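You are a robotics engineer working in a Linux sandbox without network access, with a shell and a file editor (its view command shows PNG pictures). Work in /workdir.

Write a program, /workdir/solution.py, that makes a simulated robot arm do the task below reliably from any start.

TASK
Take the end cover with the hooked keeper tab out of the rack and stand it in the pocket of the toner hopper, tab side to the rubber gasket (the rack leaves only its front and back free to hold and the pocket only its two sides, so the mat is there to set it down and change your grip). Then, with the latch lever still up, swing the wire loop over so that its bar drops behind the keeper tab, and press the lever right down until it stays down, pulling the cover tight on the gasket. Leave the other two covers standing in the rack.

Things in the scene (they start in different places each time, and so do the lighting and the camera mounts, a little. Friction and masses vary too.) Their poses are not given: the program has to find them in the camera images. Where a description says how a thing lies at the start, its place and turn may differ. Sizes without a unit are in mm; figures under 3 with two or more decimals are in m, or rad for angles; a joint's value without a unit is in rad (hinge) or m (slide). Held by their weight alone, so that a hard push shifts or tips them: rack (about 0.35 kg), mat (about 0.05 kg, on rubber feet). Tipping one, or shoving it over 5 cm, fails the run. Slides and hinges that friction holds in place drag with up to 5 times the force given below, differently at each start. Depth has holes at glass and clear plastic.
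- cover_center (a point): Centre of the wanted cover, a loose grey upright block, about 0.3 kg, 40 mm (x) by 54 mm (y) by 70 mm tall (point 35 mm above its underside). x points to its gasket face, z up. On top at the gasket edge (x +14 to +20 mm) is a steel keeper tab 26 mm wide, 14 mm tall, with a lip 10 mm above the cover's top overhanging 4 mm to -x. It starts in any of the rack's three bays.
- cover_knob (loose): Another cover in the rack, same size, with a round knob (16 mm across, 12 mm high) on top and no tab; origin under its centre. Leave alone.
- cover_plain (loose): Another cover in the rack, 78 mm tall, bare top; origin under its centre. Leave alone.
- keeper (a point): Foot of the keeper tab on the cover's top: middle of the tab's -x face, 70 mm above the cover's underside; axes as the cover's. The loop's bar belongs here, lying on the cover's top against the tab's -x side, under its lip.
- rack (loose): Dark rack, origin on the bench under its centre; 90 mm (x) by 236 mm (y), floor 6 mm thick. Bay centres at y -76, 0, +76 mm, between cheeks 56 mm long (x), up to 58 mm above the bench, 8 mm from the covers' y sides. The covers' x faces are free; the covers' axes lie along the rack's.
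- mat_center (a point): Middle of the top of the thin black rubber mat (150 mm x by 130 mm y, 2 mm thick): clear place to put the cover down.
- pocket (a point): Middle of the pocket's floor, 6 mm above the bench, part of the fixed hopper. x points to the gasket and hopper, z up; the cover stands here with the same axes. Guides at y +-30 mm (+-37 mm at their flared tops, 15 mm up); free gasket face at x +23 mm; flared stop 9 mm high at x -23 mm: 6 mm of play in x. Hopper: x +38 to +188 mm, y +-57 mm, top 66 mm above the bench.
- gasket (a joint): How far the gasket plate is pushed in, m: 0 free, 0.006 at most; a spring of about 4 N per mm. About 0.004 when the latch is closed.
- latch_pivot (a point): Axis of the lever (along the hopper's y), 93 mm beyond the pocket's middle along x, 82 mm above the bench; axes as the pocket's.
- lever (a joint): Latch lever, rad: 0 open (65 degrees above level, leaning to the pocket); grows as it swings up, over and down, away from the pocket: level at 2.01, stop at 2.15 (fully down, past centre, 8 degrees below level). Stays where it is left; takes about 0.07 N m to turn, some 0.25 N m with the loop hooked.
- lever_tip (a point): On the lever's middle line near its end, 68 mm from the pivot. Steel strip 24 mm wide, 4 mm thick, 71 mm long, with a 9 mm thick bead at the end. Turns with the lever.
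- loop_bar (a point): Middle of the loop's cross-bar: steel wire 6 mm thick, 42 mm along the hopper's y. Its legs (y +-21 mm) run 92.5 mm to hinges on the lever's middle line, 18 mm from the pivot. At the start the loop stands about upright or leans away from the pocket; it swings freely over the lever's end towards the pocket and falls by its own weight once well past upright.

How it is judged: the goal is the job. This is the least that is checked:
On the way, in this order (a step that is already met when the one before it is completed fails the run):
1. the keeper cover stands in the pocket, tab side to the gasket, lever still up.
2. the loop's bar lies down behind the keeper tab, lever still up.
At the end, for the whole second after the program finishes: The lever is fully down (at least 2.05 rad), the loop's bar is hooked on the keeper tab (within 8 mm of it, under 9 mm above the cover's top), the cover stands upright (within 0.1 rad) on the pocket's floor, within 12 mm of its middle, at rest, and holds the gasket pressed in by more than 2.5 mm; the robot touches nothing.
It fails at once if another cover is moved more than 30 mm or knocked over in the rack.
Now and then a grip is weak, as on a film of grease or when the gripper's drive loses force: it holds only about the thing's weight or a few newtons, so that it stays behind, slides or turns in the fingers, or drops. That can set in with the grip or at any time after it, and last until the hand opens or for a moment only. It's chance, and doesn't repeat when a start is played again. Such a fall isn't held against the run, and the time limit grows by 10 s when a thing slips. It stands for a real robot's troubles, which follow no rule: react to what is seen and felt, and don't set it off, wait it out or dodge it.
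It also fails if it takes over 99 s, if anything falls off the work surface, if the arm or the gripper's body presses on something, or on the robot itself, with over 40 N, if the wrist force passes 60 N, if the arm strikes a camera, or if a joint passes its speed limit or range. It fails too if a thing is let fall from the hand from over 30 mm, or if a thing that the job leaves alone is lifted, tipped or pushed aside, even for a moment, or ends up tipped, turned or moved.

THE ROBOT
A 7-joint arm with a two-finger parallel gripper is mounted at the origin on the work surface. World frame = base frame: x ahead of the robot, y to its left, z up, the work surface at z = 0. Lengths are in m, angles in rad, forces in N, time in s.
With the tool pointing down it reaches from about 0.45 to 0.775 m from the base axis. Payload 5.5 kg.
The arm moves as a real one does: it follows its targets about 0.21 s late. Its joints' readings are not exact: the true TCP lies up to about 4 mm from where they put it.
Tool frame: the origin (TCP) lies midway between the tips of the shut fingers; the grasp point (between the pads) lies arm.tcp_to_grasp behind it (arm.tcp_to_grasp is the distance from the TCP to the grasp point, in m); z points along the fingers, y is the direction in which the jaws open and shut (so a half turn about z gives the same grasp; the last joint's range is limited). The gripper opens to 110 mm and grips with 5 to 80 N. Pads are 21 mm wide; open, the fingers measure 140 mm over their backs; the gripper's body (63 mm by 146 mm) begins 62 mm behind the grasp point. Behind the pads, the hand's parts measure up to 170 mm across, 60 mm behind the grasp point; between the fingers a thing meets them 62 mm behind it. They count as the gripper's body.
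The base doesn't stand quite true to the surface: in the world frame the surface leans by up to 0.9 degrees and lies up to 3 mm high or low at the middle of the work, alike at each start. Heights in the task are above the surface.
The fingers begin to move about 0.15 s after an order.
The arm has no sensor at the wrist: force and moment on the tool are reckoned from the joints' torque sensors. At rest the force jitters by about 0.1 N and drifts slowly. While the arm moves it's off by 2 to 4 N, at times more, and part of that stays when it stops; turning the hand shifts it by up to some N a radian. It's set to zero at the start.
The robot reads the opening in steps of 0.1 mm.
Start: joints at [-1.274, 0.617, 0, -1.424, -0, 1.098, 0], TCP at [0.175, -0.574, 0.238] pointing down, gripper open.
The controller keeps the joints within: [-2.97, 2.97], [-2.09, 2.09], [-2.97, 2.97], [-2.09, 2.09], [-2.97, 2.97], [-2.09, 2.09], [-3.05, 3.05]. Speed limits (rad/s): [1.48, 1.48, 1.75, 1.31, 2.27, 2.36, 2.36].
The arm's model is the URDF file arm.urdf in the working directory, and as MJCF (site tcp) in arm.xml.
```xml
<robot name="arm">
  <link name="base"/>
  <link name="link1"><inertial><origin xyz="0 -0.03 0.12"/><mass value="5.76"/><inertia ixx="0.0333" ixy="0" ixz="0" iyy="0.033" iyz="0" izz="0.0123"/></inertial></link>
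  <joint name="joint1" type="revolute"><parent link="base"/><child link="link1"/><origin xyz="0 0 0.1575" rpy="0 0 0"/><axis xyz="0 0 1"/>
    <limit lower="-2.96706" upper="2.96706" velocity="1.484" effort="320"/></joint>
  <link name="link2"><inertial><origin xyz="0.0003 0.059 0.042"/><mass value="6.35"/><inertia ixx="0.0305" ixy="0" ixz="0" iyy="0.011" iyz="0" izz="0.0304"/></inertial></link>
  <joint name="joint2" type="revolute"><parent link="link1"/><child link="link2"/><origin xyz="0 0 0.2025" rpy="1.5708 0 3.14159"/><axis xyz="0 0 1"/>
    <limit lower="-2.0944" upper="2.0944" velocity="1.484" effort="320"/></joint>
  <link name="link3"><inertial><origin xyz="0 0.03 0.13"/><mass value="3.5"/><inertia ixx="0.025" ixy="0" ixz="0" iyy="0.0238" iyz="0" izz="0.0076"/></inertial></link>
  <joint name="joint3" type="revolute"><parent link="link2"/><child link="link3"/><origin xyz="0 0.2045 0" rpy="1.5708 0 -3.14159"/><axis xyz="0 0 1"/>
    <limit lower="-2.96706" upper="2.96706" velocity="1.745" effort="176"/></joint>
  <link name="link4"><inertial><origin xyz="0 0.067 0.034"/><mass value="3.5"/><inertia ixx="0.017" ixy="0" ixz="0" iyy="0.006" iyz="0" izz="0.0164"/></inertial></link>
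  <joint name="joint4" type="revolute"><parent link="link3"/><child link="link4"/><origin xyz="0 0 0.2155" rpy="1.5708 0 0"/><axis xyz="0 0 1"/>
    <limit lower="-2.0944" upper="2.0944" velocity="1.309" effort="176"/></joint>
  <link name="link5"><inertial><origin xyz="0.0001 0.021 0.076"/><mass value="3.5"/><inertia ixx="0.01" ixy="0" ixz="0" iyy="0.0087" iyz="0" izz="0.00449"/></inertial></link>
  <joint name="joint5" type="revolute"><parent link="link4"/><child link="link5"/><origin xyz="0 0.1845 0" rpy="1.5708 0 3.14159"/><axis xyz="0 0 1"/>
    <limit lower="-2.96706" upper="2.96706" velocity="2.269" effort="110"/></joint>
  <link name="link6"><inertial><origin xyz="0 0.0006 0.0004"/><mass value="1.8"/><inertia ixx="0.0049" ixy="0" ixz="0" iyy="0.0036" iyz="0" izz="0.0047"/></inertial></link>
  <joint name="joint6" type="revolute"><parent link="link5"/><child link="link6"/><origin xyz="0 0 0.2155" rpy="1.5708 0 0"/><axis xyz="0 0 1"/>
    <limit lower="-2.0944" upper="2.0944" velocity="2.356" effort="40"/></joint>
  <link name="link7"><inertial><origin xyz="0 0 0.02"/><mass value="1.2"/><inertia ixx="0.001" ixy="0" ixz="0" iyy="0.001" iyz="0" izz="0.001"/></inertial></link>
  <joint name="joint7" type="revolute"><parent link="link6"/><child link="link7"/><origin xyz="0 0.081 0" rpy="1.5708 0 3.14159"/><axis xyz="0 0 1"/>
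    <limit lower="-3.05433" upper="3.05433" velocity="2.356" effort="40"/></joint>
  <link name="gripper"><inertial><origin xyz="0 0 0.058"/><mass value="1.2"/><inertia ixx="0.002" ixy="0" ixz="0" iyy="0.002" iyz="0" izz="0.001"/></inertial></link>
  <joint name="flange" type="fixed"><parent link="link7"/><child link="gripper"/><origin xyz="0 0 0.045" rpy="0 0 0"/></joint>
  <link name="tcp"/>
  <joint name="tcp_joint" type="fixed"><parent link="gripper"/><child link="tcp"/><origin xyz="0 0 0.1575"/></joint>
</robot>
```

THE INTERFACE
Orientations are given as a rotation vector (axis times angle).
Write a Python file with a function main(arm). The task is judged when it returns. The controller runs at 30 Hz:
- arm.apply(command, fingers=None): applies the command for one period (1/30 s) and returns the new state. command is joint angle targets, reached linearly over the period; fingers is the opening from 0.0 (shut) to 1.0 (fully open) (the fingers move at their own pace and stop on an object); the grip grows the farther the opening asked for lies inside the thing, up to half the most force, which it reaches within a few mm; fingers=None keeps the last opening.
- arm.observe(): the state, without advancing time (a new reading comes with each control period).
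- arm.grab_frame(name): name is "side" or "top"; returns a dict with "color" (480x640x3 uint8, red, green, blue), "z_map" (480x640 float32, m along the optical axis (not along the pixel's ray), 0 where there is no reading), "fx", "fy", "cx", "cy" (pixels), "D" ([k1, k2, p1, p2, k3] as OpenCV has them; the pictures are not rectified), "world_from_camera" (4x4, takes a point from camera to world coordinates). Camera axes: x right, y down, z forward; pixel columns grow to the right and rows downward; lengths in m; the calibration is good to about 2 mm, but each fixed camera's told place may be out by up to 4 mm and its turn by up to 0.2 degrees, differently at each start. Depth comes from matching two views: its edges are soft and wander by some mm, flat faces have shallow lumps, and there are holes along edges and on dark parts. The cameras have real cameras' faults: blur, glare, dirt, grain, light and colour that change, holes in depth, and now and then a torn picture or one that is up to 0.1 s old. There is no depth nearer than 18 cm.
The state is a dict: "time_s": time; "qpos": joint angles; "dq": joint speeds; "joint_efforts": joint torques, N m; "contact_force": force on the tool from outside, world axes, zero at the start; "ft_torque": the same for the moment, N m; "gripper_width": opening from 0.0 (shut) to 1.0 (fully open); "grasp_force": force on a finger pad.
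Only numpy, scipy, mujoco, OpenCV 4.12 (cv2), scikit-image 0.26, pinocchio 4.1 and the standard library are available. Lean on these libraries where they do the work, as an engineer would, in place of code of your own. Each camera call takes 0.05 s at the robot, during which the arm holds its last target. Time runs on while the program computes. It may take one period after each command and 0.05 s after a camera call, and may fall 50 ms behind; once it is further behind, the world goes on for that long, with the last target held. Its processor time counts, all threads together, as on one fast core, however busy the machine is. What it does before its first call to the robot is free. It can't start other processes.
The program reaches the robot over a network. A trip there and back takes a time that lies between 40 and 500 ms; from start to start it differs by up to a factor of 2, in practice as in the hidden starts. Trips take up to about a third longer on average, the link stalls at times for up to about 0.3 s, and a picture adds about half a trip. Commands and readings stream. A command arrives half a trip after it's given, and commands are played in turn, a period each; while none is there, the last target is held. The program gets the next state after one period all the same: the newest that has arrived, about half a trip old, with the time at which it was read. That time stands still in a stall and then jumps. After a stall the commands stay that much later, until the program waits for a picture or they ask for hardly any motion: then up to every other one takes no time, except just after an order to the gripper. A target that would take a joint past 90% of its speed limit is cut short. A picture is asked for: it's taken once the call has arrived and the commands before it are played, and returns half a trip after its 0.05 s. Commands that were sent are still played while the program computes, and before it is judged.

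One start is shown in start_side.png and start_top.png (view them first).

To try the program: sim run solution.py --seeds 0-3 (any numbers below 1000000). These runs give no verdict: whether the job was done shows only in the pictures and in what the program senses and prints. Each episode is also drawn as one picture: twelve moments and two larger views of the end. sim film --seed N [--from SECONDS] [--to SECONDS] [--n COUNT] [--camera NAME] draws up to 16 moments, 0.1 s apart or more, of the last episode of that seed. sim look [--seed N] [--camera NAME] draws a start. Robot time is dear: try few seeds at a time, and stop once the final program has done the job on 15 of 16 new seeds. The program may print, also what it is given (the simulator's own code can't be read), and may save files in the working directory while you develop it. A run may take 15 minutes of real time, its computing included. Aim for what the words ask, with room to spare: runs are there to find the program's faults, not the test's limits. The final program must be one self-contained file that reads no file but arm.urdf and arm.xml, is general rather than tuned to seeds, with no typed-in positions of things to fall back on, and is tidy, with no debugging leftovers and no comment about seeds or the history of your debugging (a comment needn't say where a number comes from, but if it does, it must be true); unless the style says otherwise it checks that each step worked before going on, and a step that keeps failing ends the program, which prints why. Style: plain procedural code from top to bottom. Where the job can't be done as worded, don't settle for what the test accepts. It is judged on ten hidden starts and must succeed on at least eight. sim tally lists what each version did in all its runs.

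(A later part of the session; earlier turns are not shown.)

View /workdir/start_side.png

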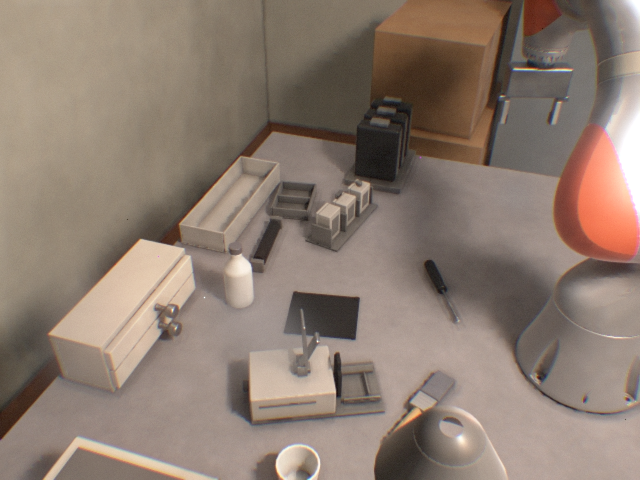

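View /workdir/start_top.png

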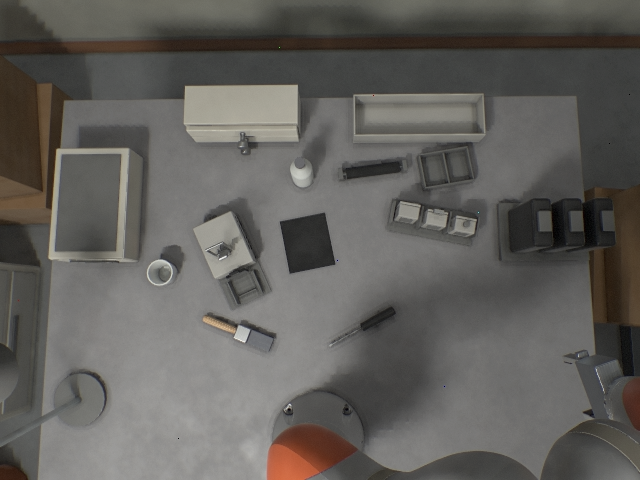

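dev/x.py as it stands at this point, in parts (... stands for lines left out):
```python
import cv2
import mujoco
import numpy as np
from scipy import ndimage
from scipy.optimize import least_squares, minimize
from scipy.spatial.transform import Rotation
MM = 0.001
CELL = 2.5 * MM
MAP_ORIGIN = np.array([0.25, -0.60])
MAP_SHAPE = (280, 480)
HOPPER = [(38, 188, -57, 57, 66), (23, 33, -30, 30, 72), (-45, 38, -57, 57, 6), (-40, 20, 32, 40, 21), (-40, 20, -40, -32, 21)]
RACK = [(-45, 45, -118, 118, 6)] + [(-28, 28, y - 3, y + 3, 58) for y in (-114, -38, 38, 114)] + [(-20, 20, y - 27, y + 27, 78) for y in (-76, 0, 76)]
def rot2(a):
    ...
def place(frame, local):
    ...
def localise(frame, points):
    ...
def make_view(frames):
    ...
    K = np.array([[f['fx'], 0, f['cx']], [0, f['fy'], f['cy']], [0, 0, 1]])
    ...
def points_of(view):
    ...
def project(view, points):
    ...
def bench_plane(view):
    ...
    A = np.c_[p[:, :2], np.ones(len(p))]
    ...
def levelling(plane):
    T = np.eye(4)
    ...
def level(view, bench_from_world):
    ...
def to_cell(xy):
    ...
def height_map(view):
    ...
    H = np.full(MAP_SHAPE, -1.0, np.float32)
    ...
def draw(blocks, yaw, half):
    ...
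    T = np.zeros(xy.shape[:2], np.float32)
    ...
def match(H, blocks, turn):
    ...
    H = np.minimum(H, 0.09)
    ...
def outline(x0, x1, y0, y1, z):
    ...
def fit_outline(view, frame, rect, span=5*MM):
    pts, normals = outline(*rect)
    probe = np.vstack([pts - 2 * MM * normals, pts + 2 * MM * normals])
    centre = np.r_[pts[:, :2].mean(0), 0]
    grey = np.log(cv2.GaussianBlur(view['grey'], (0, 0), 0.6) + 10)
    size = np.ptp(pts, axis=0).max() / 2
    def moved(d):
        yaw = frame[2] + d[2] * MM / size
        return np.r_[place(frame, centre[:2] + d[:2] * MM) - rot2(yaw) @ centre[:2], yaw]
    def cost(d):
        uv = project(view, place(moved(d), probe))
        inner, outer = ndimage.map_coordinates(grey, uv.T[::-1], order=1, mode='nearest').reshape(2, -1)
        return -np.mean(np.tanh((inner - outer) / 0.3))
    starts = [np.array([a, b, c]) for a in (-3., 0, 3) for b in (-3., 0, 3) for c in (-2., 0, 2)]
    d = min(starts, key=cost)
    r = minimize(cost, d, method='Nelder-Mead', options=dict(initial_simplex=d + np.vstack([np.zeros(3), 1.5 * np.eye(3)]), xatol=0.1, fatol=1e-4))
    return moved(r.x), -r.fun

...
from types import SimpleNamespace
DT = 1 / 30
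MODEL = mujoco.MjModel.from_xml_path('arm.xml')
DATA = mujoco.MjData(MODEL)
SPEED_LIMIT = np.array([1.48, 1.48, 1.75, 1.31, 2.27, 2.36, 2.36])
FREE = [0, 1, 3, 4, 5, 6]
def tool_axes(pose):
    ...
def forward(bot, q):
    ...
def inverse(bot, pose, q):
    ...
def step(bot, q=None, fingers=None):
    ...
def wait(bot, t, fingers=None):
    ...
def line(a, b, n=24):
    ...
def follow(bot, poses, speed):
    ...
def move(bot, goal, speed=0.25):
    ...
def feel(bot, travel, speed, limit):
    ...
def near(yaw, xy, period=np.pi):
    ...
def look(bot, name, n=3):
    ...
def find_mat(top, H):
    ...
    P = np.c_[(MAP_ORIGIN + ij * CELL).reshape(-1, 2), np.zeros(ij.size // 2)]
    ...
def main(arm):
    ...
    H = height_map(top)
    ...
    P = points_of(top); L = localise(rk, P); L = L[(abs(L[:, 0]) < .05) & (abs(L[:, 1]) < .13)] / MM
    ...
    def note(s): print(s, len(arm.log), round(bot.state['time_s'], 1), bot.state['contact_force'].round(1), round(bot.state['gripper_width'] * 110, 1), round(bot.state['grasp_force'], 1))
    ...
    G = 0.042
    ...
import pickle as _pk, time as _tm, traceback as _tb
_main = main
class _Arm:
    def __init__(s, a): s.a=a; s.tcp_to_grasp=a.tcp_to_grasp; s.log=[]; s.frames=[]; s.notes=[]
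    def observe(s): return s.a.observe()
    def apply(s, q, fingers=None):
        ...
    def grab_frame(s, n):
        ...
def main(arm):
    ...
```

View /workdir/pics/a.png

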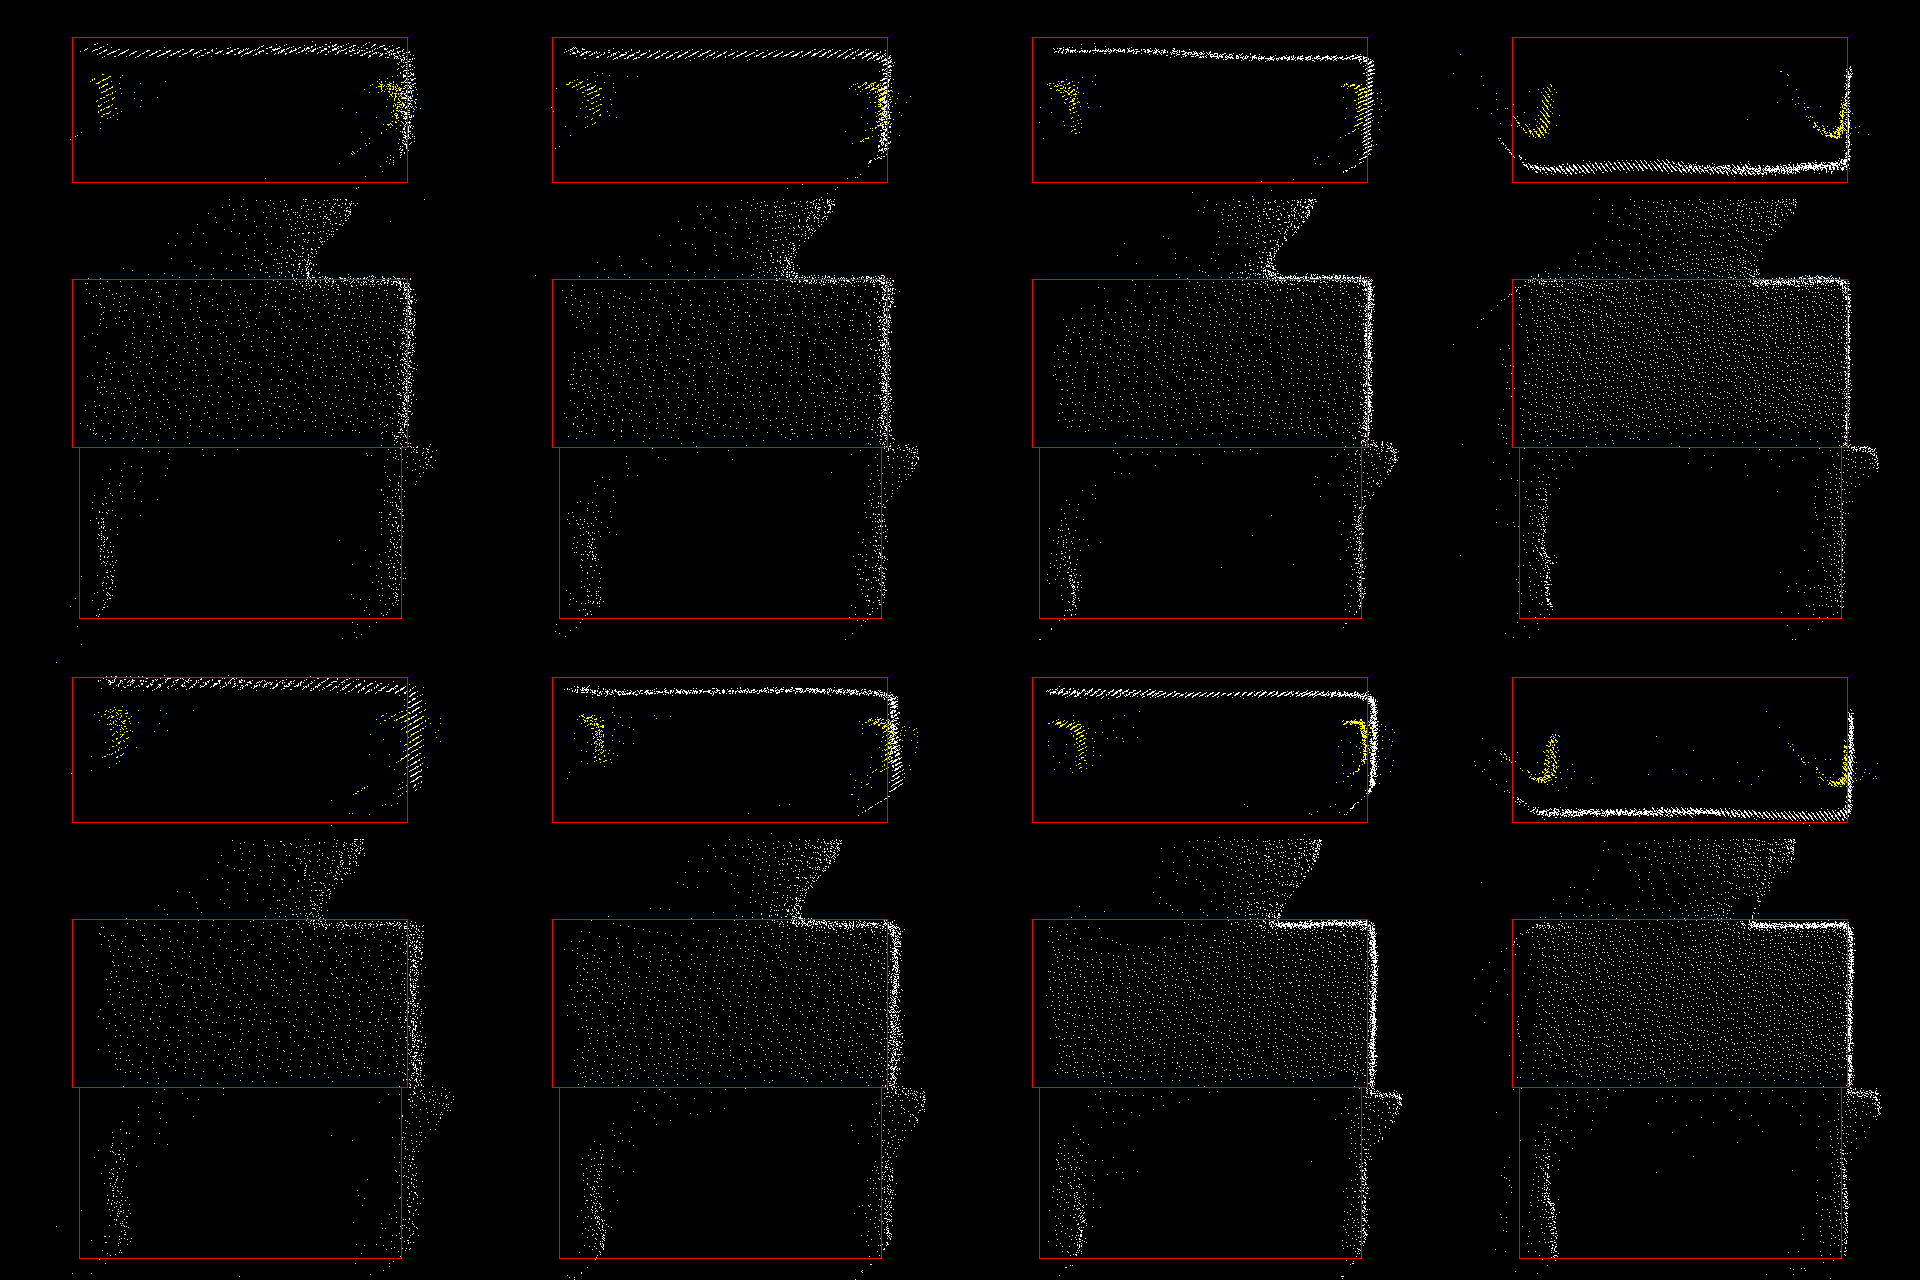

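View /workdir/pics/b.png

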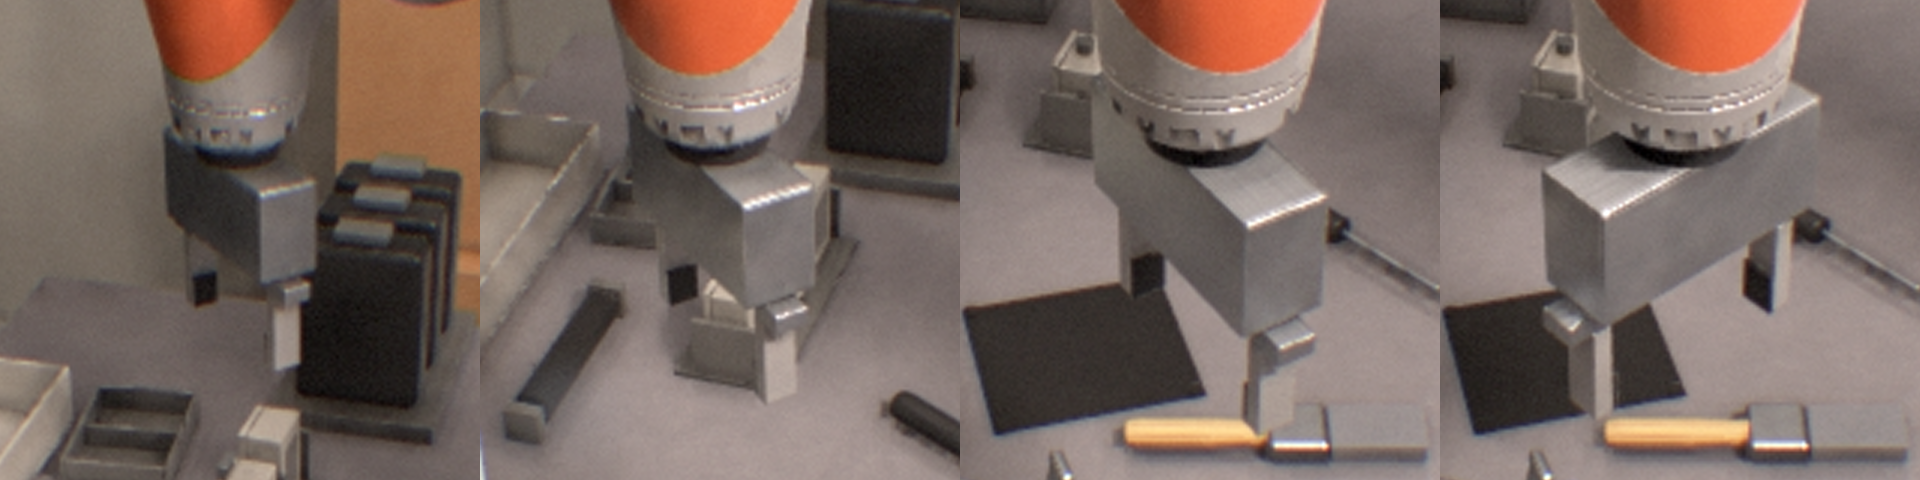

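```bash
cd /workdir; cat > solution.py <<'E'
"""Fit the keeper cover into the toner hopper and close the toggle latch on it.

Everything is worked out in the bench frame: the world frame levelled to the work surface.
A *frame* is (x, y, yaw) of a thing on the bench. A *pose* is (x, y, z, yaw, tilt) of the
grasp point: the jaws close across the heading yaw, and tilt leans the hand towards it.
Shapes are given in mm; everything else is in m, rad, N and s.
"""
from types import SimpleNamespace

import cv2
import mujoco
import numpy as np
from scipy import ndimage
from scipy.interpolate import CubicSpline
from scipy.optimize import minimize
from scipy.spatial.transform import Rotation

MM = 0.001
DT = 1 / 30

# Shapes seen from above, as blocks (x0, x1, y0, y1, height).
HOPPER_TOP = (38, 188, -57, 57, 66)
HOPPER = [HOPPER_TOP, (23, 33, -30, 30, 72), (-45, 38, -57, 57, 6),
          (-40, 20, 32, 40, 21), (-40, 20, -40, -32, 21)]
BAYS = (-76, 0, 76)
RACK = ([(-45, 45, -118, 118, 6)] + [(-28, 28, y - 3, y + 3, 58) for y in (-114, -38, 38, 114)]
        + [(-20, 20, y - 27, y + 27, 78) for y in BAYS])
MAT = [(-75, 75, -65, 65, 90)]
FLOOR = 6 * MM           # of the rack and of the pocket
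MAT_TOP = 2 * MM

# The latch, in the pocket's x-z plane. The loop's lean is 0 upright, negative towards the pocket.
PIVOT = np.array([93, 82]) * MM
LEVER_OPEN = np.radians(115)
LEVER_STOP = 2.15
HINGE_RADIUS, BEAD_RADIUS, BEAD = 18 * MM, 68 * MM, 4.5 * MM
LOOP_LENGTH, WIRE = 92.5 * MM, 3 * MM

# The arm and hand.
MODEL = mujoco.MjModel.from_xml_path('arm.xml')
DATA = mujoco.MjData(MODEL)
SPEED_LIMIT = np.array([1.48, 1.48, 1.75, 1.31, 2.27, 2.36, 2.36])
USED_JOINTS = [0, 1, 3, 4, 5, 6]
STROKE = 110 * MM
FINGER = 15 * MM         # thickness of one finger
TRAVEL_Z = 0.23          # the fingertips clear the upright loop
GRIP_Z = 42 * MM         # above the cover's underside, just over its centre of mass
SQUEEZE = 1.5 * MM
SETTLE = 0.5

# The height map.
CELL = 2.5 * MM
MAP_ORIGIN = np.array([0.25, -0.60])
MAP_SHAPE = (280, 480)


class Trouble(Exception):
    """A step went wrong in a way that another try may mend."""


class GiveUp(Exception):
    """The job cannot be finished."""


# ---------------------------------------------------------------- geometry

def rot2(angle):
    return np.array([[np.cos(angle), -np.sin(angle)], [np.sin(angle), np.cos(angle)]])


def wrap(angle):
    return (angle + np.pi) % (2 * np.pi) - np.pi


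def place(frame, points):
    """Points given in a thing's frame, in the bench frame."""
    points = np.array(points, float)
    points[..., :2] = points[..., :2] @ rot2(frame[2]).T + frame[:2]
    return points


def localise(frame, points):
    """Points given in the bench frame, in a thing's frame."""
    points = np.array(points, float)
    points[..., :2] = (points[..., :2] - frame[:2]) @ rot2(frame[2])
    return points


def grid(*axes):
    return np.stack(np.meshgrid(*axes, indexing='ij'), -1).reshape(-1, len(axes))


def on_lever(angle, radius):
    """(x, z) of a point on the lever's middle line."""
    return PIVOT + np.multiply.outer(radius, [np.cos(LEVER_OPEN - angle), np.sin(LEVER_OPEN - angle)])


def on_loop(lever, lean, radius=LOOP_LENGTH):
    """(x, z) of a point on the loop's legs."""
    return on_lever(lever, HINGE_RADIUS) + np.multiply.outer(radius, [np.sin(lean), np.cos(lean)])


# ---------------------------------------------------------------- cameras

def capture(arm, name, count=3):
    """The median of a few pictures, which drops grain and torn frames."""
    shots = [arm.grab_frame(name) for _ in range(count)]
    shot = shots[0]
    K = np.array([[shot['fx'], 0, shot['cx']], [0, shot['fy'], shot['cy']], [0, 0, 1]])
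    depth = np.sort([s['z_map'] for s in shots], axis=0)[count // 2]
    grey = np.sort([cv2.cvtColor(s['color'], cv2.COLOR_RGB2GRAY) for s in shots], axis=0)[count // 2]
    x, y = cv2.initInverseRectificationMap(K, shot['D'], None, np.eye(3), depth.shape[::-1], cv2.CV_32FC1)
    cloud = np.dstack([x * depth, y * depth, depth])[depth > 0]
    return SimpleNamespace(K=K, D=shot['D'], grey=grey.astype(np.float32), depth=depth, cloud=cloud,
                           mount=shot['world_from_camera'].copy())


def look(bot, name):
    wait(bot, SETTLE - 0.2)
    view = capture(bot.arm, name)
    view.mount = bot.mounts[name]
    return view


def points_of(view):
    return view.cloud @ view.mount[:3, :3].T + view.mount[:3, 3]


def to_camera(view, points):
    return (points - view.mount[:3, 3]) @ view.mount[:3, :3]


def sample(view, image, points, order=1):
    """An image's values where the points appear in it."""
    pixels = cv2.projectPoints(to_camera(view, points), np.zeros(3), np.zeros(3), view.K, view.D)[0][:, 0]
    return ndimage.map_coordinates(image, pixels.T[::-1], order=order, mode='nearest')


def bench_plane(view):
    """(a, b, c) of the surface z = a x + b y + c."""
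    p = points_of(view)[::7]
    p = p[(abs(p[:, 0] - 0.55) < 0.3) & (abs(p[:, 1]) < 0.5) & (abs(p[:, 2]) < 25 * MM)]
    A = np.c_[p[:, :2], np.ones(len(p))]
    keep = np.ones(len(p), bool)
    for band in (8 * MM, 4 * MM, 3 * MM, 3 * MM):
        plane = np.linalg.lstsq(A[keep], p[keep, 2], rcond=None)[0]
        keep = abs(A @ plane - p[:, 2]) < band
    return plane


def levelling(plane):
    """The transform that lays a nearly level plane on z = 0."""
    T = np.eye(4)
    T[:3, :3] = Rotation.from_rotvec([-plane[1], plane[0], 0]).as_matrix()
    T[2, 3] = -plane[2]
    return T


def level(view, bench):
    """Move a camera's mount to the bench frame and take out its error in tilt and height."""
    view.mount = bench @ view.mount
    view.mount[:3, :3] = levelling(bench_plane(view))[:3, :3] @ view.mount[:3, :3]
    view.mount[2, 3] -= bench_plane(view) @ [0.55, 0, 1]


def to_cell(xy):
    return np.round((xy - MAP_ORIGIN) / CELL).astype(int)


def map_points():
    return MAP_ORIGIN + CELL * grid(*map(np.arange, MAP_SHAPE))


def height_map(view):
    p = points_of(view)
    ij = to_cell(p[:, :2])
    inside = np.all((ij >= 0) & (ij < MAP_SHAPE), axis=1)
    heights = np.full(MAP_SHAPE, -1, np.float32)
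    np.maximum.at(heights, tuple(ij[inside].T), p[inside, 2].astype(np.float32))
    heights = np.where(heights < -0.5, cv2.dilate(heights, np.ones((3, 3))), heights)
    return np.maximum(heights, 0)


def match(heights, blocks, turn, cell, origin=MAP_ORIGIN):
    """The frame in which the blocks best fit a map, and the rms misfit there."""
    shrink = round(cell / CELL)
    reach = max(np.hypot(max(-b[0], b[1]), max(-b[2], b[3])) for b in blocks)
    half = int((reach + 12) * MM / cell)
    image = np.pad(np.minimum(heights[::shrink, ::shrink], 90 * MM), half).astype(np.float32)
    ticks = np.arange(-half, half + 1) * cell / MM
    rim = np.ones((2 * round(8 * MM / cell) + 1,) * 2)
    fits = []
    for yaw in np.arange(0, turn, np.radians(4)):
        x, y = (grid(ticks, ticks) @ rot2(yaw)).T.reshape(2, len(ticks), -1)
        shape = np.max([h * MM * ((x >= x0) & (x <= x1) & (y >= y0) & (y <= y1))
                        for x0, x1, y0, y1, h in blocks], axis=0).astype(np.float32)
        mask = cv2.dilate(np.sign(shape), rim)
        cost = cv2.matchTemplate(image, shape, cv2.TM_SQDIFF, mask=mask) / mask.sum()
        ij = np.unravel_index(cost.argmin(), cost.shape)
        fits.append((np.r_[origin + cell * np.array(ij), yaw], np.sqrt(max(cost[ij], 0))))
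    return min(fits, key=lambda fit: fit[1])


def fit_outline(view, frame, face):
    """Refine a frame so that the edges of a bright level face lie on the picture's edges."""
    x0, x1, y0, y1, z = face
    xs, ys = np.arange(x0 + 4, x1 - 3, 3), np.arange(y0 + 4, y1 - 3, 3)
    probes = MM * np.vstack([part for d in (-2, 2) for part in
                             (grid([x0 - d, x1 + d], ys, [z]), grid(xs, [y0 - d, y1 + d], [z]))])
    centre = MM * np.array([x0 + x1, y0 + y1]) / 2
    brightness = np.log(cv2.GaussianBlur(view.grey, (0, 0), 0.6) + 10)

    def shifted(d):
        yaw = frame[2] + d[2] * 2 / max(x1 - x0, y1 - y0)
        return np.r_[place(frame, centre + d[:2] * MM) - rot2(yaw) @ centre, yaw]

    def cost(d):
        inner, outer = sample(view, brightness, place(shifted(d), probes)).reshape(2, -1)
        return -np.mean(np.tanh((inner - outer) / 0.3))

    start = min(grid(np.arange(-9., 10, 3), np.arange(-9., 10, 3), [-3., 0, 3]), key=cost)
    simplex = start + np.vstack([np.zeros(3), 1.5 * np.eye(3)])
    return shifted(minimize(cost, start, method='Nelder-Mead',
                            options=dict(initial_simplex=simplex, xatol=0.1, fatol=1e-4)).x)


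# ---------------------------------------------------------------- finding things

def find_mat(top, heights):
    """The flat patch that is much darker than the bench around it."""
    cells = map_points().reshape(*MAP_SHAPE, 2)[::2, ::2]
    flat = np.c_[cells.reshape(-1, 2), np.zeros(cells.size // 2)]
    grey = sample(top, top.grey, flat).reshape(cells.shape[:2]).astype(np.uint8)
    dark = np.clip((1 - grey / (cv2.medianBlur(grey, 61) + 1.0)) / 0.4, 0, 1) * (heights[::2, ::2] < 10 * MM)
    frame, misfit = match(np.kron(dark, np.ones((2, 2))) * 90 * MM, MAT, np.pi, 2 * CELL)
    if misfit > 40 * MM:
        raise GiveUp('the mat is not to be seen')
    return frame


def tab_height(points, frame):
    """How far the +x edge of a standing cover's top rises over its middle."""
    x, y, z = localise(frame, points).T / MM
    top = (abs(y) < 10) & (z > 55) & (z < 110)
    edge, middle = z[top & (x > 10) & (x < 25)], z[top & (abs(x) < 5)]
    return MM * (np.percentile(edge, 75) - np.mean(middle)) if len(edge) and len(middle) else 0


def find_keeper_in_rack(top, rack):
    points = points_of(top)
    points = points[np.linalg.norm(points[:, :2] - rack[:2], axis=1) < 0.14]
    x, y, z = localise(rack, points).T / MM
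    covers = []
    for bay in BAYS:
        lid = (abs(x) < 45) & (abs(y - bay) < 24) & (z > 68)
        if lid.sum() < 50:
            raise GiveUp('a bay of the rack looks empty')
        guess = np.r_[place(rack, [x[lid].mean() * MM, bay * MM]), rack[2]]
        covers.append(fit_outline(top, guess, (-20, 20, -27, 27, np.median(z[lid]))))
    yaw = np.median([cover[2] for cover in covers])
    keeper = max((np.r_[cover[:2], yaw + flip] for cover in covers for flip in (0, np.pi)),
                 key=lambda frame: tab_height(points, frame))
    if tab_height(points, keeper) < 4 * MM:
        raise GiveUp('no cover in the rack shows a keeper tab')
    return SimpleNamespace(frame=keeper, base=FLOOR, standing=True)


def survey(bot):
    """Level both cameras, make them agree, and find everything on the bench."""
    top, side = capture(bot.arm, 'top'), capture(bot.arm, 'side')
    bot.bench = levelling((bench_plane(top) + bench_plane(side)) / 2)
    level(top, bot.bench)
    level(side, bot.bench)
    rough, misfit = match(height_map(top), HOPPER, 2 * np.pi, 2 * CELL)
    if misfit > 25 * MM:
        raise GiveUp('the hopper is not to be seen')
    from_top = fit_outline(top, rough, HOPPER_TOP)
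    from_side = fit_outline(side, from_top, HOPPER_TOP)
    middle = [113 * MM, 0]
    top.mount[:2, 3] += place(from_side, middle) - place(from_top, middle)
    yaw = (from_top[2] + from_side[2]) / 2
    pocket = np.r_[place(from_side, middle) - rot2(yaw) @ middle, yaw]
    bot.mounts = dict(top=top.mount, side=side.mount)

    heights = height_map(top)
    rack, misfit = match(heights, RACK, np.pi, 2 * CELL)
    if misfit > 30 * MM:
        raise GiveUp('the rack is not to be seen')
    cover = find_keeper_in_rack(top, rack)
    mat = find_mat(top, heights)
    x, y = abs(localise(cover.frame, map_points()).T.reshape(2, *MAP_SHAPE))
    heights[(x < 30 * MM) & (y < 33 * MM)] = FLOOR
    obstacles = cv2.dilate(cv2.medianBlur(heights, 3), cv2.getStructuringElement(cv2.MORPH_ELLIPSE, (7, 7)))
    print('DBG', from_top, from_side, 'rack', rack, misfit, 'cover', cover.frame, 'mat', mat)
    return SimpleNamespace(pocket=pocket, rack=rack, mat=mat, heights=heights, obstacles=obstacles), cover


def find_cover(top, scene, near):
    """The keeper cover: what stands around the point `near` and was not there at the start."""
    heights = height_map(top)
    close = np.linalg.norm(map_points() - near, axis=1).reshape(MAP_SHAPE) < 0.16
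    new = close & (heights > scene.heights + 20 * MM) & (heights < 0.11)
    labels, count = ndimage.label(ndimage.binary_opening(new, np.ones((5, 5))))
    if not count:
        return None
    blob = labels == 1 + np.argmax(np.bincount(labels.ravel())[1:])
    corner = np.maximum(np.round(ndimage.center_of_mass(blob)).astype(int) - 30, 0)
    patch = np.where(ndimage.binary_dilation(blob, iterations=7) & (heights > scene.heights + 4 * MM), heights, 0)
    patch = patch[corner[0]:corner[0] + 61, corner[1]:corner[1] + 61]
    height = np.percentile(heights[blob], 65)
    face = (-20, 20, -27, 27, height / MM)
    frame, misfit = match(patch, [face], np.pi, CELL, MAP_ORIGIN + CELL * corner)
    frame = fit_outline(top, frame, face)
    points = points_of(top)
    frame = max((frame, frame + [0, 0, np.pi]), key=lambda f: tab_height(points, f))
    print('DBG cover', frame, 'h', height, 'misfit', misfit, 'tab', tab_height(points, frame), 'in pocket', localise(scene.pocket, frame[:2]), wrap(frame[2] - scene.pocket[2]))
    return SimpleNamespace(frame=frame, base=height - 70 * MM, standing=height > 65 * MM)


def depth_agreement(view, pocket, xz, ys):
    """How well the depth picture shows a thin part at these points of the latch, from 0 to 1."""
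    points = place(pocket, [(x, y, z) for x, z in xz for y in ys])
    nearest = cv2.erode(np.where(view.depth > 0, view.depth, 9), np.ones((2, 2)))
    error = sample(view, nearest, points, order=0) - to_camera(view, points)[:, 2]
    return np.mean(np.exp(-(error / (12 * MM)) ** 2))


def read_latch(side, pocket):
    """The lever's angle and the loop's lean."""
    return 0, 0


# ---------------------------------------------------------------- moving the arm

def tool_axes(pose):
    return Rotation.from_euler('ZY', pose[..., 3:5]).as_matrix() * [1, -1, -1]


def forward(bot, q):
    """The grasp point and the tool's axes in the bench frame."""
    DATA.qpos[:] = q
    mujoco.mj_kinematics(MODEL, DATA)
    axes = DATA.site_xmat[0].reshape(3, 3)
    point = DATA.site_xpos[0] - bot.arm.tcp_to_grasp * axes[:, 2]
    return bot.bench[:3, :3] @ point + bot.bench[:3, 3], bot.bench[:3, :3] @ axes


def inverse(bot, pose, q):
    """Joints near q that reach the pose, with the third joint left where it is."""
    q, goal, J = q.copy(), tool_axes(pose), np.zeros((6, 7))
    for _ in range(25):
        point, axes = forward(bot, q)
        error = np.r_[pose[:3] - point, cv2.Rodrigues(goal @ axes.T)[0].ravel()]
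        if abs(error).max() < 2e-5:
            if np.all(abs(q) < MODEL.jnt_range[:, 1] - 0.02):
                return q
            break
        mujoco.mj_comPos(MODEL, DATA)
        mujoco.mj_jacSite(MODEL, DATA, J[:3], J[3:], 0)
        q[USED_JOINTS] += np.clip(np.linalg.solve(J[:, USED_JOINTS], error), -0.3, 0.3)
    raise Trouble(f'the pose {pose.round(3)} is out of reach')


def joint_path(bot, poses, q):
    path = [q]
    for pose in poses[1:]:
        path.append(inverse(bot, pose, path[-1]))
    return np.array(path)


def hand_yaw(yaw, xy, period=np.pi):
    """The equivalent yaw that keeps the last joint nearest its middle."""
    neutral = np.arctan2(xy[1], xy[0]) + np.pi
    return yaw + period * np.round((neutral - yaw) / period)


def sweep(a, b, bulge=0.0):
    """Poses from a to b, swinging round the base; bulge bends the way outwards."""
    s = np.linspace(0, 1, 25)
    poses = a + s[:, None] * (b - a)
    radius = np.interp(s, [0, 1], [np.hypot(*a[:2]), np.hypot(*b[:2])]) + bulge * np.sin(np.pi * s)
    azimuth = np.interp(s, [0, 1], [np.arctan2(a[1], a[0]), np.arctan2(b[1], b[0])])
    poses[:, :2] = np.c_[radius * np.cos(azimuth), radius * np.sin(azimuth)]
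    return poses


def step(bot, q, fingers=None):
    bot.q = q
    bot.state = bot.arm.apply(q, fingers)


def wait(bot, seconds, fingers=None):
    for _ in range(round(seconds / DT)):
        step(bot, bot.q, fingers)


def force_at_rest(bot):
    wait(bot, SETTLE - 0.1)
    forces = []
    for _ in range(5):
        step(bot, bot.q)
        forces.append(bot.state['contact_force'])
    return np.mean(forces, axis=0)


def follow(bot, poses, speed, fingers=None):
    """Go smoothly through the poses. Stops if the hand runs into something or loses the cover."""
    path = joint_path(bot, poses, bot.q)
    times = np.maximum(np.linalg.norm(np.diff(poses[:, :3], axis=0), axis=1) / speed,
                       np.max(abs(np.diff(path, axis=0)) / (0.5 * SPEED_LIMIT), axis=1))
    times = np.r_[0, np.cumsum(times + 1e-6)]
    s = np.linspace(0, 1, round((times[-1] + 0.3) / DT))[1:]
    ticks = times[-1] * s * s * (3 - 2 * s)
    course = CubicSpline(times, np.c_[path, poses])(ticks)
    before = bot.state['contact_force']
    for k, row in enumerate(course):
        bot.pose = row[7:]
        step(bot, row[:7], fingers)
        if np.linalg.norm(bot.state['contact_force'] - before) > 35:
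            for row in course[max(k - 12, 0):k][::-1]:
                bot.pose = row[7:]
                step(bot, row[:7])
            raise Trouble('the hand ran into something')


def move(bot, goal, speed=0.3, fingers=None):
    follow(bot, sweep(bot.pose, np.array(goal, float)), speed, fingers)


def move_z(bot, z, speed=0.3):
    move(bot, np.r_[bot.pose[:2], z, bot.pose[3:]], speed)


def travel(bot, xy, yaw, fingers=None):
    """Rise clear of everything and go over a place."""
    if bot.pose[2] < TRAVEL_Z - 10 * MM:
        move_z(bot, TRAVEL_Z)
    move(bot, np.r_[xy, TRAVEL_Z, yaw, 0], 0.6, fingers)


def park(bot, xy):
    """Swing aside so that both cameras see the place xy."""
    azimuth = max(np.arctan2(xy[1], xy[0]) - 0.65, -1.25)
    turned = azimuth - np.arctan2(bot.pose[1], bot.pose[0])
    travel(bot, rot2(azimuth) @ [0.48, 0], bot.pose[3] + turned)


def calibrate(bot, scene):
    """Show the hand to the side camera near the pocket, and shift the arm's frame to agree with it."""
    xy = place(scene.pocket, [-20 * MM, 0])
    sight = bot.mounts['side'][:2, 3] - xy
    yaw = hand_yaw(np.arctan2(sight[1], sight[0]) + np.pi / 4, xy, np.pi / 2)
    travel(bot, xy, yaw)
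    move_z(bot, 0.15)
    wait(bot, 0.2)
    side = look(bot, 'side')
    point, axes = forward(bot, bot.q)
    seen = (points_of(side) - point) @ axes / MM
    seen = seen[np.linalg.norm(seen, axis=1) < 200]
    facing = np.sign((side.mount[:3, 3] - point) @ axes)
    half, centre = np.array([25, 73, 36.25]), np.array([0, 0, -98.25])      # the gripper's housing
    shift = np.zeros(3)
    for _ in range(3):
        out = (seen - centre - shift) * facing - half
        for axis in range(3):
            others = np.arange(3) != axis
            face = (abs(out[:, axis]) < 12) & np.all((out[:, others] < -6) & (out[:, others] > 8 - 2 * half[others]), axis=1)
            if axis == 2:
                face &= abs(seen[:, 1]) > 45        # clear of the flange
            if face.sum() < 30:
                raise GiveUp('the side camera does not see the hand')
            shift[axis] += facing[axis] * np.median(out[face, axis])
    shift = axes @ shift * MM
    print('DBG hand', shift / MM)
    bot.bench[:3, 3] += shift
    bot.pose[:3] += shift


# ---------------------------------------------------------------- handling the cover

def hand_points(opening):
    """Points on the underside of the fingers and of the gripper's body, in the tool frame."""
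    fingers = grid([-10, 0, 10], np.outer([-1, 1], opening / MM / 2 + np.array([0, 7, 15])).ravel(), [12.5, -10, -30])
    body = grid(np.linspace(-31, 31, 7), np.linspace(-80, 80, 15), [-55])
    return MM * np.vstack([fingers, body])


def clearance(scene, poses, points):
    """For each pose, the least height of the tool's points over what is on the bench."""
    at = np.einsum('nij,pj->npi', tool_axes(poses), points) + poses[:, None, :3]
    ij = np.clip(to_cell(at[..., :2]), 0, np.array(MAP_SHAPE) - 1)
    return np.min(at[..., 2] - scene.obstacles[ij[..., 0], ij[..., 1]], axis=1)


def low_route(scene, start, goal):
    """A way for the held cover that stays low and clears everything, and its cost."""
    underside = grid(np.linspace(-27, 27, 7), np.linspace(-27, 27, 7), [GRIP_Z / MM]) * MM
    points = np.vstack([hand_points(54 * MM), underside])
    routes = []
    for bulge in np.arange(-0.15, 0.11, 0.025):
        poses = sweep(start, goal, bulge)
        radius = np.hypot(*poses[:, :2].T)
        if bulge ** 2 > 1e-6 and (radius[1:-1].min() < 0.425 or radius.max() > 0.77):
            continue
        needed = poses[:, 2] + 12 * MM - clearance(scene, poses, points)
        poses[:, 2] = ndimage.uniform_filter1d(ndimage.maximum_filter1d(needed, 9), 7)
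        length = np.linalg.norm(np.diff(poses[:, :3], axis=0), axis=1).sum()
        routes.append((poses, length + 5 * poses[:, 2].max()))
    return min(routes, key=lambda route: route[1])


def grip(bot, pose, width):
    """Come down round the cover and close on it, lightly enough that it slides if pressed on something."""
    opening = width + 36 * MM
    travel(bot, pose[:2], pose[3], opening / STROKE)
    move_z(bot, pose[2] + 50 * MM)
    move(bot, pose, 0.12)
    wait(bot, 0.2)
    for gap in np.linspace(opening, width - 6 * MM, 20):
        step(bot, bot.q, gap / STROKE)
    wait(bot, SETTLE)
    held = bot.state['gripper_width'] * STROKE
    print('DBG grip', bot.state['time_s'], held, bot.state['grasp_force'])
    for d in (2.5, 2, 1, 1.5):
        wait(bot, SETTLE, (held - d * MM) / STROKE)
        print('DBG  sq', d, bot.state['grasp_force'], bot.state['gripper_width'] * 110)


def release(bot):
    opening = bot.state['gripper_width'] * STROKE
    for gap in np.linspace(opening, opening + 30 * MM, 9):
        step(bot, bot.q, min(gap / STROKE, 1))
    wait(bot, 0.3)


def lift(bot, z):
    """Raise the gripped cover and check that its weight came with the hand."""
    before = force_at_rest(bot)
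    move_z(bot, z, 0.08)
    weight = (before - force_at_rest(bot))[2]
    print('DBG weight', weight)


def set_down(bot, base):
    move_z(bot, base + GRIP_Z + 8 * MM, 0.08)
    before = force_at_rest(bot)
    move_z(bot, base + GRIP_Z - 1.5 * MM, 0.02)
    print('DBG set down', bot.state['time_s'], force_at_rest(bot) - before)
    release(bot)


def grip_yaws(cover, across, goal, goal_yaw):
    """The hand's yaw for gripping and for setting down, so that the last joint stays in its range."""
    pairs = []
    for offset in (across, across + np.pi):
        a = hand_yaw(cover.frame[2] + offset, cover.frame, 2 * np.pi)
        b = hand_yaw(goal_yaw + offset, goal, 2 * np.pi)
        twist = max(abs(a - np.arctan2(cover.frame[1], cover.frame[0]) - np.pi), abs(b - np.arctan2(goal[1], goal[0]) - np.pi))
        pairs.append((10 * (twist > 2.9) + abs(a - b) + abs(a - bot_yaw[0]) / 2, a, b))
    return min(pairs)[1:]

bot_yaw = [np.pi]

def cover_to_mat(bot, scene, cover):
    """Hold the cover by its front and back, draw it out of the rack and stand it on the mat."""
    yaw, goal_yaw = grip_yaws(cover, np.pi / 2, scene.mat, scene.pocket[2])
    pose = np.r_[cover.frame[:2], cover.base + GRIP_Z, yaw, 0]
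    goal = np.r_[scene.mat[:2], 0, goal_yaw, 0]
    exits = [np.r_[place(cover.frame, [x, 0]), pose[2:]] for x in (-85 * MM, 85 * MM)]
    route, _ = min((low_route(scene, way, goal) for way in exits if 0.425 < np.hypot(*way[:2]) < 0.77), key=lambda r: r[1])
    route[:, 2] = np.maximum(route[:, 2], np.linspace(pose[2] + 12 * MM, 0, len(route)))
    print('DBG route', (route[::4, 2] / MM - 42).round())
    grip(bot, pose, 40 * MM)
    lift(bot, route[0, 2])
    move(bot, route[0], 0.12)
    follow(bot, route, 0.18)
    set_down(bot, MAT_TOP)
    return SimpleNamespace(frame=np.r_[scene.mat[:2], scene.pocket[2]], base=MAT_TOP, standing=True)


def cover_to_pocket(bot, scene, cover):
    """Hold the cover by its sides and stand it in the pocket, tab to the gasket."""
    yaw, goal_yaw = grip_yaws(cover, 0, scene.pocket, scene.pocket[2])
    pose = np.r_[cover.frame[:2], cover.base + GRIP_Z, yaw, 0]
    route, _ = low_route(scene, pose, np.r_[place(scene.pocket, [-25 * MM, 0]), 0, goal_yaw, 0])
    print('DBG route', (route[::4, 2] / MM - 42).round())
    grip(bot, pose, 54 * MM)
    lift(bot, route[0, 2])
    follow(bot, route, 0.15)
    move(bot, np.r_[place(scene.pocket, [-6 * MM, 0, GRIP_Z + 28 * MM]), goal_yaw, 0], 0.08)
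    move(bot, np.r_[place(scene.pocket, [0.5 * MM, 0, GRIP_Z + 20 * MM]), goal_yaw, 0], 0.04)
    set_down(bot, FLOOR)


# ---------------------------------------------------------------- the latch

def tip_poses(bot, scene, xz):
    """Poses that put the middle of the shut fingertips at points (x, z) over the hopper's middle line."""
    yaw = hand_yaw(scene.pocket[2] + np.pi / 2, bot.pose[:2])
    yaw += np.pi * np.round((bot.pose[3] - yaw) / np.pi)
    return np.array([np.r_[place(scene.pocket, [x, 0, z + bot.arm.tcp_to_grasp]), yaw, 0] for x, z in xz])


def swing_loop(bot, scene, lean):
    """Push the bar from behind with the shut fingers until the loop falls on the cover."""
    leans = np.linspace(lean + 0.05, -0.75, 30)
    bars = np.array([on_loop(0, a) for a in leans])
    # While the loop leans far back the fingers rise faster than the bar, so that friction lifts it.
    depth = np.interp(leans, [0, 0.7, 1.1], [13 * MM, 17 * MM, 30 * MM])
    tips = bars + np.c_[np.full(len(leans), WIRE + FINGER), -depth]
    tips[leans < 0, 1] = np.maximum(tips[leans < 0, 1], 0.162)
    poses = tip_poses(bot, scene, np.vstack([tips[0] + [12 * MM, 0], tips]))
    travel(bot, poses[0, :2], poses[0, 3], 0.0)
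    move(bot, poses[0], 0.15)
    follow(bot, poses, 0.07)


def close_lever(bot, scene):
    """Push the lever's bead over with the side of the shut fingers, then press it down with their tips."""
    angles = np.linspace(0, 1.15, 20)
    tips = np.array([on_lever(a, BEAD_RADIUS) for a in angles]) - [BEAD + FINGER, 0]
    tips[:, 1] -= np.interp(angles, [0.5, 1.15], [10 * MM, 5 * MM])
    poses = tip_poses(bot, scene, np.vstack([tips[0] - [10 * MM, 0], tips]))
    travel(bot, poses[0, :2], poses[0, 3], 0.0)
    move(bot, poses[0], 0.15)
    follow(bot, poses, 0.05)
    move(bot, tip_poses(bot, scene, [tips[-1] + [-5 * MM, 28 * MM]])[0], 0.12)
    look(bot, 'side')
    angles = np.linspace(1.0, 2.05, 20)
    tips = np.array([on_lever(a, BEAD_RADIUS) for a in angles]) + [0, BEAD]
    tips[:, 0] += np.linspace(-3 * MM, 3 * MM, len(angles))
    poses = tip_poses(bot, scene, np.vstack([tips[0] + [0, 8 * MM], tips]))
    move(bot, poses[0], 0.12)
    follow(bot, poses, 0.04)
    rest = force_at_rest(bot)
    print('DBG press', bot.state['time_s'], rest)
    for k in range(200):
        bot.pose[2] -= 1.5 * MM * DT
        step(bot, inverse(bot, bot.pose, bot.q))
        if (bot.state['contact_force'] - rest)[2] > 15:
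            break
    print('DBG stop', bot.state['time_s'], k, forward(bot, bot.state['qpos'])[0][2] - 0.0125, bot.pose[2] - 0.0125, on_lever(2.15, BEAD_RADIUS)[1] + BEAD)
    bot.pose[2] += 1.5 * MM
    step(bot, inverse(bot, bot.pose, bot.q))
    move_z(bot, TRAVEL_Z)


# ---------------------------------------------------------------- the job

def main(arm):
    state = arm.observe()
    bot = SimpleNamespace(arm=arm, state=state, q=np.array(state['qpos']))
    scene, cover = survey(bot)
    point, axes = forward(bot, bot.q)
    bot.pose = np.r_[point, hand_yaw(np.arctan2(axes[1, 0], axes[0, 0]), point, 2 * np.pi), 0]
    s0 = look(bot, 'side')
    L = localise(scene.pocket, points_of(s0)); d = L[:, [0, 2]] - on_lever(0, HINGE_RADIUS)
    m = (abs(L[:, 1]) < 0.026) & (abs(np.hypot(*d.T) - 0.088) < 0.012) & (L[:, 2] > 0.11)
    lean = np.median(np.arctan2(d[m, 0], d[m, 1])); print('DBG lean', lean, m.sum())
    calibrate(bot, scene)
    cover = cover_to_mat(bot, scene, cover)
    park(bot, cover.frame)
    cover = find_cover(look(bot, 'top'), scene, cover.frame[:2])
    cover.base = MAT_TOP
    cover_to_pocket(bot, scene, cover)
    park(bot, scene.pocket)
    cover = find_cover(look(bot, 'top'), scene, scene.pocket[:2])
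    look(bot, 'side')
    swing_loop(bot, scene, lean)
    move_z(bot, TRAVEL_Z)
    look(bot, 'side')
    close_lever(bot, scene)
    park(bot, scene.pocket)
    look(bot, 'side')
    cover = find_cover(look(bot, 'top'), scene, scene.pocket[:2])
    arm.notes.append(dict(scene=scene, mounts=bot.mounts, bench=bot.bench))
E
cat > dev/run.sh <<'E'
cd /workdir; cat solution.py $2 dev/log.py > dev/x.py; sim run dev/x.py --seeds $1
E
bash dev/run.sh 0-1
```

```text
seed 0: stopped at 19.50 s: the force at the wrist passed 60 N (19.5 s, 1.41 s of it while the program computed)
  peaks (forces smoothed over 0.04 s; joint_speed as a share of its limit): {'wrist_N': 60.39, 'joint_speed': 0.66}
  printed:
    DBG [0.52508071 0.16590659 0.20706148] [0.52524613 0.16644411 0.20874924] rack [ 0.575      -0.275       0.13962634] 0.022619314 cover [ 0.56237309 -0.19794835  0.09483036] mat [ 0.54       -0.035       0.13962634]
    DBG lean 0.9576538036509429 53
    DBG hand [-0.55062738 -0.12143602  0.65072908]
    DBG route [18. 17. 17. 17. 18. 19. 19.]
    DBG grip 11.5083 0.0396806334841629 39.96221423149109
    DBG  sq 2.5 39.96218025684357 39.6806334841629
    DBG  sq 2 39.962198138237 39.6806334841629
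    DBG  sq 1 39.962124824523926 39.6806334841629
    DBG  sq 1.5 39.962207078933716 39.6806334841629
    DBG weight 4.132207936743393
    LOG 364172
seed 1: stopped at 66.37 s: the program stopped with an error, or used up its computing time (66.37 s, 2.15 s of it while the program computed)
  peaks (forces smoothed over 0.04 s; joint_speed as a share of its limit): {'wrist_N': 52.87, 'joint_speed': 0.67}
  printed:
    Traceback (most recent call last):
      File "/workdir/dev/x.py", line 694, in main
        _pk.dump(dict(log=a.log,frames=a.frames,notes=a.notes),open('/workdir/data/r_%s.pkl'%tag,'wb'))
        ~~~~~~~~^^^^^^^^^^^^^^^^^^^^^^^^^^^^^^^^^^^^^^^^^^^^^^^^^^^^^^^^^^^^^^^^^^^^^^^^^^^^^^^^^^^^^^^
    OSError: [Errno 27] File too large
    DBG [0.39306822 0.24127537 0.62843728] [0.39633167 0.24095773 0.62958552] rack [ 0.595      -0.29        3.07177948] 0.024118107 cover [ 0.5917305  -0.28834866  6.25196064] mat [0.53       0.05       0.48869219]
    DBG lean 0.9330648818012218 72
    DBG hand [-2.27556219  2.75982063 -1.50335058]
    DBG route [19. 19. 19. 21. 23. 23. 23.]
    DBG grip 12.4583 0.0396806334841629 39.99511420726776
    DBG  sq 2.5 39.99611735343933 39.6806334841629
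    DBG  sq 2 39.996212124824524 39.6806334841629
    DBG  sq 1 39.99618709087372 39.6806334841629
    DBG  sq 1.5 39.9962317943573 39.6806334841629
    DBG weight 5.187035890091916
    DBG set down 20.85 [-13.51426798  -0.10421733  53.55560201]
    DBG cover [0.53351304 0.05176014 0.63073708] h 0.07176556 misfit 0.025726054 tab 0.0120817747081488 in pocket [-0.0003874  -0.23376192] 0.0017256747619738277
    DBG route [29. 34. 34. 34. 33. 32. 32.]
    DBG grip 29.45 0.05362524886877828 39.967451160773635
    DBG  sq 2.5 39.96732462197542 53.62524886877828
    DBG  sq 2 39.96716430410743 53.62524886877828
    DBG  sq 1 39.966966435313225 53.62524886877828
    DBG  sq 1.5 39.966740012168884 53.62524886877828
    DBG weight 3.106306742389504
    DBG set down 37.6917 [17.38762135  7.26870554 46.22639763]
    DBG cover [0.3980925  0.24599067 0.59798762] h 0.07963519 misfit 0.030186165 tab 0.011605688510954565 in pocket [0.00438496 0.00296883] -0.03102377936640055
    DBG press 57.4583 [0.5225687  1.96127664 2.46503809]
    DBG stop 62.725 157 0.07653568166260724 0.07568564044032834 0.07681776544368045
    DBG cover [0.40155547 0.24854981 0.60876435] h 0.07861289 misfit 0.031856824 tab 0.01173202875952856 in pocket [0.0086908  0.00300074] -0.020247048952120927
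    LOG 349128
seed 0 drawn, picture: /workdir/pics/film_10_0.png
seed 1 drawn, picture: /workdir/pics/film_10_1.png
2 run
```

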